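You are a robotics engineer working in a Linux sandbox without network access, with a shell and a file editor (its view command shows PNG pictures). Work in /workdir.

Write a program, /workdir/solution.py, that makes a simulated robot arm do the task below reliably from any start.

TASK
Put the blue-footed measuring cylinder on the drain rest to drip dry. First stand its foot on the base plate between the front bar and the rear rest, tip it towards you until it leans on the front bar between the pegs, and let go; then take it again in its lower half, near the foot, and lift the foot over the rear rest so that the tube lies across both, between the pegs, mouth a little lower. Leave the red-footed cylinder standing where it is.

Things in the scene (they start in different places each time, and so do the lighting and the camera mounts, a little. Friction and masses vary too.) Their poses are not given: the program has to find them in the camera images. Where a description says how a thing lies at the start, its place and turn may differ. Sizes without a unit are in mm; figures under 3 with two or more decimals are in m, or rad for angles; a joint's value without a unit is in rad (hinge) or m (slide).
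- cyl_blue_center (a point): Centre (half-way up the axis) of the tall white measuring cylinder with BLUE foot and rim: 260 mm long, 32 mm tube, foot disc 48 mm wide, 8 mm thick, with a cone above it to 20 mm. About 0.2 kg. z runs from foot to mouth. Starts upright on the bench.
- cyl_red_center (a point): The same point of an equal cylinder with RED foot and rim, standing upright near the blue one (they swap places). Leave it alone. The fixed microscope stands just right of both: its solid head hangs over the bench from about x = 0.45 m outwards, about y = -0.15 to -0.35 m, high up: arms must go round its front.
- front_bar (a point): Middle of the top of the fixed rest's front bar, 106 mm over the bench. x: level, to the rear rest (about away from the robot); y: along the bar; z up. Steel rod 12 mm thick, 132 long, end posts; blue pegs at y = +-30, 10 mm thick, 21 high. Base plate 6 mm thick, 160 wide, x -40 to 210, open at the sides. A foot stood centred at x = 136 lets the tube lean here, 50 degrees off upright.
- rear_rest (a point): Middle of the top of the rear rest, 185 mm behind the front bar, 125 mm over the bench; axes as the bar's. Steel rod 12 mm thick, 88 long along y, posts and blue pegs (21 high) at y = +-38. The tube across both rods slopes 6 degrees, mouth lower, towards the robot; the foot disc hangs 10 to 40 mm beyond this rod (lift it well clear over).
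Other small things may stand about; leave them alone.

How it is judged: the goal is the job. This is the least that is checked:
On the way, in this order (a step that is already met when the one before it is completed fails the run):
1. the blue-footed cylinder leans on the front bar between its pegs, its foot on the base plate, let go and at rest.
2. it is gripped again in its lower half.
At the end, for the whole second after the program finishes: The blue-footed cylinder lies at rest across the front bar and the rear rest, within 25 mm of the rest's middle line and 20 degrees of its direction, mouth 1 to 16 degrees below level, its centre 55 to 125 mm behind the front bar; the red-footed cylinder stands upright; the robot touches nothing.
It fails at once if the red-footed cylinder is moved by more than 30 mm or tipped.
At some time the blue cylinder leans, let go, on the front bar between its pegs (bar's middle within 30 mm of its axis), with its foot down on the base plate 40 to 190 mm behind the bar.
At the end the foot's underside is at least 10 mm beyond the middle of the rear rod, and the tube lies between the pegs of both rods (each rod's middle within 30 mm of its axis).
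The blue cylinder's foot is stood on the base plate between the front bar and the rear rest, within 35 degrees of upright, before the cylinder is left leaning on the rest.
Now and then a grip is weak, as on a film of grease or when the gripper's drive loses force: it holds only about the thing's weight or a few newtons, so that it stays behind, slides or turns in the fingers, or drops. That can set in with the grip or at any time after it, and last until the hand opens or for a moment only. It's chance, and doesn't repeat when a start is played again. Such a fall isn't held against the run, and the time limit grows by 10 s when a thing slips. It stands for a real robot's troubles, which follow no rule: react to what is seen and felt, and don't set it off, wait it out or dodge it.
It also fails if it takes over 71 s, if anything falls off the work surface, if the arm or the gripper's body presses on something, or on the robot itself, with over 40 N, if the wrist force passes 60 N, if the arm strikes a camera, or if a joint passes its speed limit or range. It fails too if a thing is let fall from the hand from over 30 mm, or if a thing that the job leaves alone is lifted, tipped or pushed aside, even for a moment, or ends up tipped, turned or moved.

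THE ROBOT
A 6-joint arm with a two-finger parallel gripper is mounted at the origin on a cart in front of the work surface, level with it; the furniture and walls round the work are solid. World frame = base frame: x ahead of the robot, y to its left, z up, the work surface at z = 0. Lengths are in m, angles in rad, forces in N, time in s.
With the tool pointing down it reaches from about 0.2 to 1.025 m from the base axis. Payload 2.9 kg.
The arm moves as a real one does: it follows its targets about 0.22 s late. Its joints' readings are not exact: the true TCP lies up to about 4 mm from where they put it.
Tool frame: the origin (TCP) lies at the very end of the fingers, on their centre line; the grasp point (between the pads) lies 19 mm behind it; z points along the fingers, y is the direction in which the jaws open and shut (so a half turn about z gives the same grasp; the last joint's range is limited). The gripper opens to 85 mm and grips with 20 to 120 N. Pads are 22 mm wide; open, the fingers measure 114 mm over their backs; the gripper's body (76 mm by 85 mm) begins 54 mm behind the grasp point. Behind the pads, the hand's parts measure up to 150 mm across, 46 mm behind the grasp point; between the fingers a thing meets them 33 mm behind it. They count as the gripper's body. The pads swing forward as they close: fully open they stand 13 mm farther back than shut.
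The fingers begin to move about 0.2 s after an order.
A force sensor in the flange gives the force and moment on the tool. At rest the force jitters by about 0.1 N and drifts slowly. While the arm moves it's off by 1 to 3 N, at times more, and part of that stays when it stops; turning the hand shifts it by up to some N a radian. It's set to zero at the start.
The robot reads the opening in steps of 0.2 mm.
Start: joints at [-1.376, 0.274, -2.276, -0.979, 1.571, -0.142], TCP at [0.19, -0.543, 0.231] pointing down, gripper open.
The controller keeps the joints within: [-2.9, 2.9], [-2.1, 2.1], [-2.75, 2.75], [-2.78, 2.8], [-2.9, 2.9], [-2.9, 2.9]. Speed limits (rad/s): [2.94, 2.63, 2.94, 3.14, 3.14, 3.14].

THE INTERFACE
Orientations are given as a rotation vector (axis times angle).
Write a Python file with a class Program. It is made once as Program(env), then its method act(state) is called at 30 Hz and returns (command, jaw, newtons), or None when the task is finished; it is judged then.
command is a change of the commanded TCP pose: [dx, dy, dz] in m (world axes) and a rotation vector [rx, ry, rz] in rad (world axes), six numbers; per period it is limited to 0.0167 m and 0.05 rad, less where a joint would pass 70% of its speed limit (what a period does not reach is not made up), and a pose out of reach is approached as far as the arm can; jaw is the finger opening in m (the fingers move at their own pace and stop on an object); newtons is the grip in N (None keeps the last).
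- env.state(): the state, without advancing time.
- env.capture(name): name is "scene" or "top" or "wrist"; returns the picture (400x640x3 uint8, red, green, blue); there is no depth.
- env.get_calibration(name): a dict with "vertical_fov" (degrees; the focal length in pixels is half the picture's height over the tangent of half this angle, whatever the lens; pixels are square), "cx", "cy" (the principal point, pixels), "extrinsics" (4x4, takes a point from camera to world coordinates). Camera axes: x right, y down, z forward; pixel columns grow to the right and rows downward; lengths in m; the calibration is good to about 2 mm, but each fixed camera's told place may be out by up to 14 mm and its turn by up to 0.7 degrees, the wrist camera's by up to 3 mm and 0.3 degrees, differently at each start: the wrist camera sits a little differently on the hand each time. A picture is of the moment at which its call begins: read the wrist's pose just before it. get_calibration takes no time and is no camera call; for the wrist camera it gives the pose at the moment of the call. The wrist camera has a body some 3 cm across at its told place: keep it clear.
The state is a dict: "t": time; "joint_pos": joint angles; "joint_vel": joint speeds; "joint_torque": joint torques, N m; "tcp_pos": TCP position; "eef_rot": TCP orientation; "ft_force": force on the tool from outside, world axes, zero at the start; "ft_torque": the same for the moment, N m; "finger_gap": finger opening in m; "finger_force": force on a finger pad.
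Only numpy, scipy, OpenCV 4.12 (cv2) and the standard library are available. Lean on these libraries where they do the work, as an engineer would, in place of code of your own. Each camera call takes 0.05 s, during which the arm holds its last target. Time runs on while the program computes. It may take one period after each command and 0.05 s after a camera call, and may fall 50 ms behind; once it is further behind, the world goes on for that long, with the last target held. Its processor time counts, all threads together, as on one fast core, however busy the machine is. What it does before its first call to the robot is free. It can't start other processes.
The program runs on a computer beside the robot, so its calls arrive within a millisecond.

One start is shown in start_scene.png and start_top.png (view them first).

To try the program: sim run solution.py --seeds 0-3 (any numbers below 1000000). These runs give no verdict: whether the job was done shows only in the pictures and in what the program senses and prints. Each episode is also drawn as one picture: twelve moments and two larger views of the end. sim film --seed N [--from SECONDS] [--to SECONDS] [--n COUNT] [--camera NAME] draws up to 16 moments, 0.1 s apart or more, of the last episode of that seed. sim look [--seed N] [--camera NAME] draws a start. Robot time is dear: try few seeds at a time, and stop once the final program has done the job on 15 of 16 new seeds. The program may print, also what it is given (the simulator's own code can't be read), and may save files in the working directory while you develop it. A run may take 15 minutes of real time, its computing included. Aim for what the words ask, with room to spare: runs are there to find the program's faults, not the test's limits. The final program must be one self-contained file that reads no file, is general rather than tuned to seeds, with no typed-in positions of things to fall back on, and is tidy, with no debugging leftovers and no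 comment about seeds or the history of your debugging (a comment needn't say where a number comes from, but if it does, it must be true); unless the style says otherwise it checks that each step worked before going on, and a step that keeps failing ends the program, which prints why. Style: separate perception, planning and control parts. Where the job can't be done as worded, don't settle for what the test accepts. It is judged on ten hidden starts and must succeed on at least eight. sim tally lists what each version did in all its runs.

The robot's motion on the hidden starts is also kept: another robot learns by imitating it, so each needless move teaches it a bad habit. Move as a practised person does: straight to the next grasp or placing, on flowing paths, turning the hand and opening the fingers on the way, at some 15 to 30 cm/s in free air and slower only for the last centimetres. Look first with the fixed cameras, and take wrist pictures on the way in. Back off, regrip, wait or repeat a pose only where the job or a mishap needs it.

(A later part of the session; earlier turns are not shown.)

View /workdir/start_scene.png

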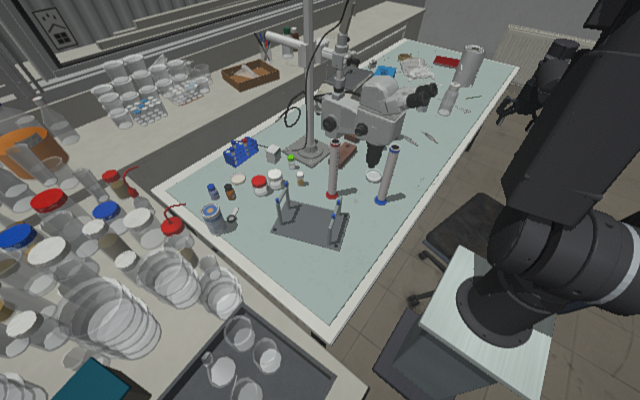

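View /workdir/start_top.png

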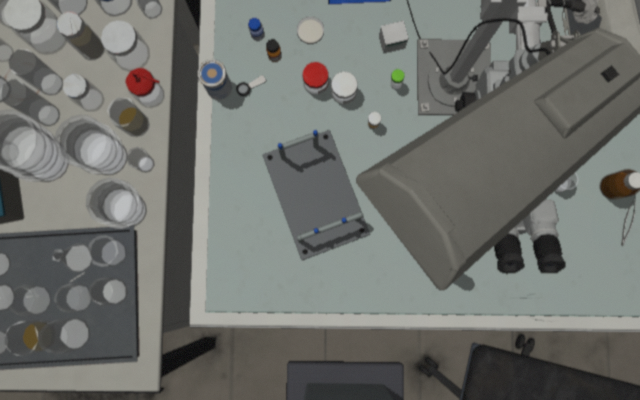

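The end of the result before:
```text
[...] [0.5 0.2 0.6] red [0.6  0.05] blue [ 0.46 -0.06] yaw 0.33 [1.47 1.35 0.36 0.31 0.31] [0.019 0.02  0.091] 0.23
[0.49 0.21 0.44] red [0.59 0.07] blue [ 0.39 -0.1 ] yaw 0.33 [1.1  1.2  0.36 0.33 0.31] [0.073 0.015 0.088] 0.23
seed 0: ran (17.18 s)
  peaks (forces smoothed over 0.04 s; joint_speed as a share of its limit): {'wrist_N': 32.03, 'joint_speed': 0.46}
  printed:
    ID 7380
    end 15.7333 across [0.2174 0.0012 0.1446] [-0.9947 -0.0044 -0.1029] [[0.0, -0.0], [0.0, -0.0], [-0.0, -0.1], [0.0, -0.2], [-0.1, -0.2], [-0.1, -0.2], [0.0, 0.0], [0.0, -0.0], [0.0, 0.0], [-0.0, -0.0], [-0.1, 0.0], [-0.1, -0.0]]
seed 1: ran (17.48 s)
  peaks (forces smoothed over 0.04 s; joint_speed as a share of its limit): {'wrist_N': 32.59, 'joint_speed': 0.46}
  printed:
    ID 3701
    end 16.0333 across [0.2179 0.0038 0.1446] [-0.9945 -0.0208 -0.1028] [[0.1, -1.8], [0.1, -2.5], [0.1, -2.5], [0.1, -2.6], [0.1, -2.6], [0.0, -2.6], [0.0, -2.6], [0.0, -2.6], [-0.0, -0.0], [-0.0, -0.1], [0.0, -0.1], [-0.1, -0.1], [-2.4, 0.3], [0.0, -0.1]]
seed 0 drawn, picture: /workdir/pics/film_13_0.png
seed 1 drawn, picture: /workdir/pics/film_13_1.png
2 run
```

```bash
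cd /workdir; python3 -c "
from dev.u import *
trace('3701',4.1,5.5,2);trace('3701',7,10.4,2);print();trace('3701',14.2,15.6,2);print();trace('7380',6.5,10,2);sheet('3701',3.5,cam=None,c=6,k=.5)"
```

View /workdir/pics/film_13_0.png

```text
4.12 [ 578.9 -123.8  227.4] [-4.9 -3.4 -6.3] F [ 1.1  6.4 -3.6] M [ 0.52 -0.41  0.05] 76.0 0.0
4.18 [ 576.5 -125.8  225.2] [-2.5 -1.4 -4.2] F [ 0.4  6.1 -3.7] M [ 0.51 -0.39  0.03] 76.0 0.0
4.25 [ 574.9 -127.1  223.8] [-1.  -0.2 -2.7] F [ 0.   6.  -4.2] M [ 0.51 -0.4   0.03] 76.0 0.0
4.32 [ 574.5 -127.7  223.1] [-0.5  0.5 -2. ] F [ 0.1  6.5 -3.8] M [ 0.53 -0.4   0.04] 72.5 0.0
4.38 [ 574.6 -128.   222.9] [-0.6  0.7 -1.8] F [-0.1  7.1 -3.9] M [ 0.51 -0.39  0.05] 63.3 0.0
4.45 [ 574.7 -128.   222.8] [-0.7  0.8 -1.8] F [-0.5  6.6 -4. ] M [ 0.51 -0.39  0.04] 53.3 0.0
4.52 [ 574.6 -128.   222.7] [-0.7  0.8 -1.7] F [-0.   6.6 -4. ] M [ 0.51 -0.38  0.04] 43.3 0.0
4.58 [ 574.5 -128.   222.6] [-0.6  0.8 -1.5] F [ 0.1  6.5 -3.5] M [ 0.5  -0.39  0.07] 32.9 0.0
4.65 [ 574.5 -128.2  222.6] [-0.6  0.9 -1.6] F [ 0.1  6.  -1.4] M [ 0.27 -0.23  0.11] 31.4 24.3
4.77 [ 574.5 -128.2  222.6] [-0.6  1.2  0.8] F [0.4 6.8 0.1] M [ 0.04 -0.07  0.13] 31.4 24.4
4.83 [ 574.5 -128.2  222.6] [-0.3  3.1  5.1] F [ 0.6  6.  -3.4] M [ 0.3  -0.57  0.2 ] 31.4 24.2
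4.90 [ 574.5 -128.2  222.6] [0.4 8.5 9.9] F [ 0.5  5.8 -3.3] M [ 0.32 -0.6   0.2 ] 31.4 24.2
4.97 [ 573.4 -128.   222.7] [ 2.7 17.4 13.9] F [ 1.1  4.2 -6.4] M [ 0.52 -0.85  0.24] 31.4 20.1
5.03 [ 571.8 -125.8  224.5] [ 7.3 37.1 16.5] F [-0.3  5.  -5.5] M [ 0.61 -0.66  0.09] 31.4 17.8
5.15 [ 574.9 -114.9  231.5] [ 5.9 39.3 10.7] F [ 0.5  5.7 -5.3] M [ 0.76 -0.68  0.07] 31.4 22.9
5.22 [ 577.6 -106.   236.1] [ 5.1 43.7  6.8] F [ 0.6  6.1 -6.6] M [ 0.7  -0.67  0.09] 31.4 22.9
5.28 [579.6 -94.3 240.3] [ 4.8 45.1  2.8] F [-0.3  5.2 -6.5] M [ 0.71 -0.62  0.06] 31.4 22.9
5.35 [581.8 -81.4 242.9] [ 4.4 45.5  0.1] F [ 0.1  4.2 -5.6] M [ 0.7  -0.64  0.04] 31.4 22.9
5.47 [585.1 -58.4 244.4] [ 4.2 45.6 -1.5] F [-0.   6.5 -6.1] M [ 0.77 -0.66 -0.01] 31.4 22.9
7.00 [606.1 241.8 240.8] [-13.2  28.1  -1.5] F [ 1.3  5.6 -5.9] M [ 0.68 -0.76  0.01] 31.4 22.9
7.07 [601.5 251.6 239.6] [-10.9  22.9  -1.2] F [ 0.8  5.  -6. ] M [ 0.68 -0.75 -0.01] 31.4 22.9
7.13 [597.4 259.8 238.7] [-9.8 20.7 -2.1] F [-0.1  6.8 -5.1] M [ 0.69 -0.74  0.  ] 31.4 22.9
7.25 [592.3 270.4 237.7] [-6.1 12.9 -2.5] F [-0.2  6.  -6.4] M [ 0.69 -0.72 -0.  ] 31.4 22.9
7.32 [590.4 274.5 237.1] [-5.3 11.2 -3.9] F [ 0.2  5.3 -5.4] M [ 0.67 -0.75  0.02] 31.4 22.9
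7.38 [588.5 278.  236.3] [-4.1  9.  -5.5] F [ 0.5  5.1 -5.7] M [ 0.65 -0.76  0.03] 31.4 22.9
7.45 [586.8 281.1 235.5] [-2.5  6.2 -6.1] F [ 0.4  6.1 -5.9] M [ 0.66 -0.74  0.02] 31.4 22.9
7.57 [585.9 285.3 233. ] [-1.4  2.  -4. ] F [ 0.5  6.2 -5.7] M [ 0.7  -0.79  0.04] 31.4 22.8
7.63 [585.  286.2 231.1] [-0.5  1.  -2.6] F [ 1.3  6.  -6.2] M [ 0.67 -0.76  0.03] 31.4 22.9
7.70 [584.3 286.4 230.1] [-0.4  0.4  0.8] F [ 2.2  6.7 27.2] M [-2.27  3.17 -0.04] 31.4 24.6
7.77 [584.5 286.6 230.1] [-2.1 -0.8  0.9] F [ 2.3  6.7 24.3] M [-1.95  2.71 -0.03] 31.4 24.4
7.83 [584.6 286.6 230.1] [-4.9 -2.8  1. ] F [ 1.   6.6 30.1] M [-2.48  3.59 -0.08] 31.4 24.5
7.90 [585.  286.8 230.1] [-9.2 -5.8  1.1] F [-0.3  5.6 22.7] M [-1.88  2.98 -0.15] 31.4 24.0
7.97 [584.4 286.7 230. ] [-13.7  -9.6   1.1] F [ 3.3  5.7 18.2] M [-1.5   2.19  0.09] 31.4 24.1
8.03 [582.6 285.5 229.9] [-18.3 -13.    0.7] F [ 1.8  7.  16.5] M [-1.41  1.96  0.05] 31.4 24.1
8.10 [579.7 283.2 229.8] [-22.  -15.5   0.2] F [ 1.6  6.8 10.8] M [-0.81  1.22  0.04] 31.4 23.8
8.17 [575.6 279.8 229.7] [-24.8 -17.2  -0.8] F [ 2.2  6.5 12. ] M [-0.92  1.5   0.02] 31.4 23.9
8.23 [570.1 275.7 229.5] [-26.5 -18.3  -2.1] F [0.7 7.5 5. ] M [-0.42  0.73  0.07] 31.4 23.6
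8.30 [563.7 271.1 229.1] [-27.5 -19.1  -3.6] F [0.7 6.4 3. ] M [-0.15  0.24  0.07] 31.4 23.4
8.37 [556.8 266.1 228.4] [-28.3 -19.7  -5.2] F [0.2 5.9 0.5] M [ 0.09 -0.15  0.08] 31.4 23.2
8.43 [549.9 261.1 227.3] [-29.  -20.2  -7. ] F [ 1.6  6.4 -3. ] M [ 0.2  -0.35  0.09] 31.4 23.1
8.50 [542.7 255.8 225.7] [-29.4 -20.5  -8.7] F [ 1.6  6.1 -2.9] M [ 0.25 -0.39  0.07] 31.4 23.1
8.57 [535.3 250.4 223.7] [-29.4 -20.5 -10.3] F [ 1.1  5.9 -3.3] M [ 0.22 -0.37  0.08] 31.4 23.1
8.63 [527.7 244.9 221.2] [-29.  -20.2 -11.8] F [ 0.8  6.5 -2.4] M [ 0.23 -0.37  0.08] 31.4 23.0
8.70 [520.1 239.3 218.3] [-28.2 -19.7 -13.2] F [ 1.2  5.7 -3.6] M [ 0.23 -0.41  0.08] 31.4 23.0
8.77 [512.5 233.8 214.9] [-27.2 -19.  -14.4] F [ 2.3  6.5 -3.2] M [ 0.24 -0.43  0.09] 31.4 23.0
8.83 [505.2 228.5 211.2] [-26.1 -18.2 -15.4] F [ 1.3  5.5 -3. ] M [ 0.24 -0.41  0.08] 31.4 23.0
8.90 [498.1 223.4 207.1] [-25.  -17.4 -16.3] F [ 0.6  5.2 -3.8] M [ 0.21 -0.38  0.07] 31.4 23.0
8.97 [491.4 218.4 202.8] [-23.7 -16.5 -16.9] F [ 0.9  5.6 -3.5] M [ 0.2  -0.34  0.06] 31.4 23.0
9.03 [484.9 213.7 198.2] [-22.5 -15.5 -17.4] F [ 1.4  5.8 -3.4] M [ 0.19 -0.31  0.07] 31.4 23.0
9.10 [478.7 209.2 193.4] [-21.  -14.5 -17.6] F [ 0.6  5.2 -2.9] M [ 0.16 -0.29  0.06] 31.4 23.0
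9.17 [472.9 205.  188.5] [-19.1 -13.1 -16.9] F [ 0.9  5.8 -2.4] M [ 0.12 -0.23  0.05] 31.4 22.9
9.23 [467.3 200.9 182.7] [-16.5 -11.2 -14.8] F [-2.1  3.4  5.5] M [-0.58  0.68  0.06] 31.4 23.3
9.30 [461.8 196.9 176.9] [-13.4  -9.  -12.1] F [-1.1  4.6  2.6] M [-0.36  0.29  0.07] 31.4 23.3
9.37 [457.1 193.9 173.1] [-11.   -7.7 -11.1] F [ 1.1  5.1 -2. ] M [ 0.18 -0.29  0.05] 31.4 22.9
9.43 [453.3 191.3 169.8] [ -9.2  -6.6 -10.5] F [ 1.1  6.  -1.8] M [ 0.17 -0.21  0.08] 31.4 22.9
9.50 [450.2 189.1 166.5] [-7.4 -5.3 -8.8] F [ 1.   6.1 -2.1] M [ 0.15 -0.18  0.07] 31.4 22.9
9.57 [447.7 187.3 163.4] [-5.2 -3.7 -6.2] F [ 1.3  6.2 -1.4] M [ 0.11 -0.15  0.07] 31.4 22.9
9.63 [445.1 185.6 160.2] [-2.6 -1.9 -3.1] F [ 0.6  5.7 -1.6] M [ 0.08 -0.25  0.05] 31.4 22.9
9.70 [442.7 184.2 157.6] [-0.2 -0.6 -0.4] F [ 1.5  6.  -1. ] M [ 0.07 -0.34  0.04] 31.4 22.9
9.77 [441.4 183.6 156.2] [1.1 0.  1. ] F [ 0.7  5.7 -0.7] M [ 0.06 -0.38 -0.  ] 31.4 22.9
9.83 [441.5 183.4 156.2] [1.  0.2 1. ] F [ 0.5  5.6 -1.4] M [ 0.05 -0.25  0.02] 31.4 23.0
9.90 [442.3 183.5 156.9] [0.2 0.1 0.2] F [-0.4  5.9 -0.5] M [ 0.1  -0.07  0.09] 34.9 0.0
9.97 [443.  183.4 157.6] [0.5 1.3 7. ] F [-0.3  5.5 -1.1] M [ 0.08 -0.07  0.08] 44.5 0.0
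10.08 [443.2 183.1 157.7] [ 2.5  3.4 15.1] F [ 0.4  5.5 -0.5] M [ 0.08 -0.07  0.08] 61.2 0.0
10.15 [442.5 183.  158.2] [ 8.6  7.7 24.5] F [ 0.7  5.6 -0.2] M [ 0.1  -0.07  0.08] 63.3 0.0
10.22 [441.5 182.8 161. ] [21.  16.4 29.8] F [ 0.6  4.5 -2.2] M [ 0.05 -0.01  0.07] 72.3 0.0
10.28 [443.9 184.6 168. ] [33.5 25.6 23.9] F [ 0.5  4.5 -0.8] M [ 0.03 -0.03  0.08] 76.0 0.0
10.40 [456.  193.8 182. ] [46.9 35.2  2.1] F [ 0.   5.3 -0.8] M [ 0.08 -0.02  0.07] 76.0 0.0

14.30 [603.9 306.1 135. ] [  2.6  -1.6 -11.1] F [-1.7  4.3 -1.1] M [-0.3   0.35  0.09] 31.2 23.9
14.37 [605.  307.  132.6] [ 1.5 -2.5 -9.3] F [-2.   4.8 -0.8] M [-0.3   0.34  0.09] 31.2 23.9
14.43 [605.4 307.2 130. ] [ 1.1 -2.7 -7.3] F [-1.4  5.1 -1.6] M [-0.28  0.35  0.08] 31.2 23.9
14.50 [605.7 307.  127.6] [ 0.8 -2.5 -5.4] F [-1.7  5.6 -1.6] M [-0.29  0.34  0.1 ] 31.2 23.9
14.57 [606.  306.7 125.7] [ 0.5 -2.2 -4.1] F [-1.5  5.  -1.4] M [-0.3   0.35  0.08] 31.2 23.9
14.63 [606.4 306.5 125. ] [ 0.1 -2.  -3.8] F [-0.7  5.  -1.1] M [-0.28  0.34  0.1 ] 31.2 23.9
14.70 [606.7 306.4 124.7] [-0.2 -1.9 -4. ] F [-0.5  5.2 -0.8] M [-0.28  0.33  0.1 ] 31.2 23.9
14.77 [606.9 306.3 124.5] [-0.4 -1.9 -4.5] F [-0.9  5.2 -0.7] M [-0.28  0.33  0.08] 31.2 23.9
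14.83 [607.1 306.3 124.6] [-0.5 -1.8 -5. ] F [-0.9  5.2 -0.7] M [-0.27  0.33  0.09] 31.2 23.9
14.90 [607.2 306.3 124.7] [-0.7 -1.8 -5.6] F [-1.2  5.5 -0.9] M [-0.29  0.34  0.09] 31.2 23.9
14.97 [607.2 306.3 124.4] [-0.7 -1.8 -5.9] F [-1.2  5.  -0.2] M [-0.27  0.31  0.1 ] 31.2 23.9
15.03 [607.  306.2 123.2] [-0.5 -1.7 -5.3] F [-0.8  4.5  0. ] M [-0.27  0.3   0.07] 31.2 24.0
15.10 [606.8 306.1 121.6] [-0.2 -1.6  0.5] F [-0.7  3.3 16.3] M [ 0.5  -0.82  0.03] 31.2 25.3
15.17 [607.  306.2 121.3] [-0.4 -1.7  0.9] F [-15.7  -2.2  32.4] M [0.45 0.36 0.38] 31.2 27.2
15.23 [607.  306.2 121.2] [-0.4 -1.7  0.9] F [-11.2  -0.1  30.8] M [ 0.66 -0.19  0.28] 31.2 27.0
15.30 [607.  306.2 121.4] [-0.5 -1.7  0.8] F [-11.5   0.3  18.3] M [0.07 0.63 0.32] 31.2 26.0
15.37 [607.  306.2 121.1] [-0.4 -1.7  1.1] F [-0.9  3.4  2.3] M [-0.22  0.25  0.07] 34.7 0.0
15.43 [606.8 306.2 120.8] [-1.4 -2.5  3.8] F [-0.9  4.2  2.2] M [-0.2   0.23  0.07] 44.5 0.0
15.50 [606.4 306.  121. ] [-3.  -3.8  8. ] F [-0.5  4.   1.3] M [-0.21  0.24  0.06] 54.3 0.0
15.57 [605.5 305.6 121.8] [-5.1 -5.6 14. ] F [-1.2  4.8  0.4] M [-0.21  0.26  0.07] 61.7 0.0

6.50 [591.   64.9 240.4] [-7.9 38.6 -2.5] F [-6.1 -4.7  1.4] M [ 0.29 -0.52  0.1 ] 31.4 23.7
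6.57 [588.6  76.9 240.2] [-6.5 32.6 -3.1] F [-5.7 -4.6  1.2] M [ 0.31 -0.54  0.07] 31.4 23.7
6.63 [586.9  87.5 240.1] [-6.  29.8 -4.8] F [-4.8 -3.3  1.9] M [ 0.28 -0.54  0.06] 31.4 23.7
6.75 [584.4 101.8 239.3] [-3.9 18.8 -5.2] F [-4.7 -3.4  2.4] M [ 0.27 -0.55  0.07] 31.4 23.7
6.82 [583.  108.1 238.5] [-3.  15.5 -6. ] F [-4.7 -3.8  1.4] M [ 0.24 -0.56  0.09] 31.4 23.7
6.88 [582.1 113.6 237.4] [-2.4 12.5 -7.1] F [-4.  -3.   2.8] M [ 0.25 -0.58  0.06] 31.4 23.7
6.95 [581.6 118.2 235.8] [-2.1  9.  -7.8] F [-5.  -3.6  2.9] M [ 0.22 -0.55  0.1 ] 31.4 23.7
7.07 [580.  123.9 232.2] [-0.2  3.5 -5.8] F [-5.1 -3.2  2. ] M [ 0.24 -0.59  0.07] 31.4 23.7
7.13 [579.3 125.8 230.6] [ 0.5  1.7 -4.7] F [-5.5 -2.7  2.6] M [ 0.24 -0.53  0.05] 31.4 23.7
7.20 [579.8 126.9 229.2] [-0.1  0.5 -3.9] F [-4.3 -2.3  1.9] M [ 0.25 -0.6   0.06] 31.4 23.7
7.27 [580.4 127.5 228.2] [-0.7 -0.1 -3.4] F [-4.4 -2.6  1.8] M [ 0.23 -0.6   0.07] 31.4 23.7
7.33 [580.1 127.6 227.1] [-0.4 -0.2 -2.9] F [-4.3 -3.6  1.6] M [ 0.21 -0.61  0.1 ] 31.4 23.7
7.40 [579.7 127.6 226.3] [ 0.  -0.2  0.5] F [-3.8 -5.2 26.8] M [-1.19  2.81  0.34] 31.4 24.6
7.47 [579.7 127.6 226.2] [-1.5 -0.7  0.7] F [-3.5 -7.  29. ] M [-1.85  3.05  0.54] 31.4 24.8
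7.53 [579.7 127.6 226.2] [-4.5 -1.8  0.8] F [-3.2 -6.5 26.3] M [-1.68  2.63  0.5 ] 31.4 24.7
7.60 [580.1 127.6 226.1] [-9.5 -3.5  0.9] F [-4.2 -6.4 33.4] M [-1.99  3.84  0.42] 31.4 24.9
7.67 [580.  127.7 226.1] [-15.9  -5.9   0.8] F [-4.1 -4.9 19.8] M [-1.2   2.1   0.27] 31.4 24.3
7.73 [578.4 126.9 225.9] [-22.4  -8.1   0.6] F [-2.8 -2.2 22.3] M [-1.02  2.34  0.1 ] 31.4 24.5
7.80 [575.  125.2 225.9] [-28.   -9.6  -0.3] F [-3.  -2.5 20.2] M [-0.88  2.09  0.09] 31.4 24.5
7.87 [570.  123.2 225.8] [-32.1 -10.9  -1.5] F [-3.4 -3.  19.1] M [-0.8   1.91  0.1 ] 31.4 24.4
7.93 [563.1 120.5 225.5] [-34.6 -11.6  -3.1] F [-4.4 -2.1 14.8] M [-0.62  1.41  0.1 ] 31.4 24.2
8.00 [554.8 117.5 225. ] [-35.8 -12.   -4.9] F [-5.7 -3.7  9.9] M [-0.41  0.72  0.14] 31.4 23.9
8.07 [545.8 114.3 224. ] [-36.2 -12.3  -6.8] F [-5.7 -3.3  5.3] M [-0.27  0.12  0.15] 31.4 23.6
8.13 [536.5 111.  222.6] [-36.3 -12.3  -8.7] F [-5.3 -4.5  2.5] M [-0.17 -0.2   0.15] 31.4 23.5
8.20 [527.2 107.7 220.7] [-35.9 -12.3 -10.5] F [-5.7 -2.9  2. ] M [ 0.13 -0.35  0.07] 31.4 23.4
8.27 [517.8 104.3 218.3] [-35.1 -12.1 -12.1] F [-4.9 -3.   1. ] M [ 0.1  -0.32  0.09] 31.4 23.4
8.33 [508.4 100.9 215.4] [-33.9 -11.6 -13.6] F [-4.7 -5.3  2.1] M [ 0.07 -0.29  0.09] 31.4 23.4
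8.40 [499.3  97.6 212. ] [-32.5 -11.1 -14.8] F [-5.6 -3.4  1.6] M [ 0.08 -0.24  0.08] 31.4 23.4
8.47 [490.5  94.5 208.3] [-31.1 -10.6 -15.8] F [-5.6 -3.9  0.4] M [ 0.04 -0.23  0.09] 31.4 23.4
8.53 [482.1  91.4 204.2] [-29.4 -10.  -16.5] F [-5.1 -2.1 -0.2] M [ 0.05 -0.21  0.07] 31.4 23.4
8.60 [474.   88.5 199.9] [-27.7  -9.4 -17. ] F [-5.  -4.8 -0.4] M [-0.02 -0.16  0.08] 31.4 23.4
8.67 [466.4  85.7 195.3] [-26.   -8.8 -17.4] F [-6.  -4.1 -1. ] M [-0.   -0.07  0.08] 31.4 23.4
8.73 [459.3  83.1 190.6] [-24.3  -8.1 -17.4] F [-4.2 -3.1  0.4] M [-0.02 -0.06  0.08] 31.4 23.4
8.80 [452.6  80.7 185.5] [-22.2  -7.4 -16.9] F [-5.  -3.2 -0.3] M [-0.03 -0.01  0.07] 31.4 23.4
8.87 [446.1  78.4 179.6] [-19.5  -6.5 -14.7] F [-7.9 -4.4  1.1] M [-0.25  0.34  0.06] 31.4 23.5
8.93 [440.2  76.3 175. ] [-16.6  -5.5 -13.3] F [-7.3 -3.8 -0. ] M [-0.05 -0.02  0.07] 31.4 23.4
9.00 [434.9  74.5 171.2] [-14.   -4.7 -12.4] F [-6.4 -4.4  0.4] M [-0.09  0.09  0.07] 31.4 23.4
9.07 [430.2  73.  167.3] [-11.8  -4.  -11.3] F [-6.7 -4.8 -0.3] M [-0.11  0.11  0.08] 31.4 23.4
9.13 [426.4  71.6 163.6] [-9.5 -3.2 -9.5] F [-5.8 -3.6 -0.4] M [-0.09  0.13  0.07] 31.4 23.4
9.20 [423.3  70.5 160.4] [-7.1 -2.4 -7. ] F [-5.5 -4.5 -0.6] M [-0.11  0.12  0.06] 31.4 23.4
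9.27 [420.3  69.6 157.3] [-4.1 -1.4 -4. ] F [-5.2 -3.5  0.2] M [-0.1   0.1   0.05] 31.4 23.3
9.33 [417.4  68.9 154.5] [-1.2 -0.7 -1.1] F [-5.  -3.6 -0.8] M [-0.14 -0.02  0.04] 31.4 23.3
9.40 [415.4  68.5 152.7] [ 0.8 -0.4  0.7] F [-5.7 -4.1 -0.8] M [-0.17 -0.08  0.01] 31.4 23.3
9.47 [415.1  68.5 152.3] [ 1.1 -0.3  1.1] F [-5.7 -4.5 -1. ] M [-0.21 -0.01  0.  ] 31.4 23.4
9.53 [415.8  68.4 152.9] [ 0.3 -0.2  0.4] F [-5.2 -4.1 -1.8] M [-0.13  0.14  0.06] 31.4 23.4
9.60 [416.6  68.1 153.7] [-0.3  0.1  1. ] F [-5.9 -4.2  0.9] M [-0.11  0.12  0.07] 39.6 0.0
9.72 [416.9  67.7 154.1] [0.9 1.2 8.6] F [-6.4 -4.5  0.2] M [-0.13  0.12  0.08] 56.8 0.0
9.78 [416.9  67.7 154.3] [ 3.8  2.3 16. ] F [-5.6 -4.6  0.5] M [-0.13  0.09  0.06] 61.9 0.0
9.85 [415.1  67.7 155. ] [11.4  4.5 23.9] F [-6.  -3.8  0.2] M [-0.09  0.13  0.06] 67.8 0.0
9.92 [415.6  67.8 159. ] [22.   8.4 27.1] F [-6.5 -3.9  0. ] M [-0.12  0.15  0.07] 75.7 0.0
9.98 [418.8  68.9 165.8] [48.2 18.  21.4] F [-7.6 -4.  -0.9] M [-0.14  0.15  0.08] 76.0 0.0
```

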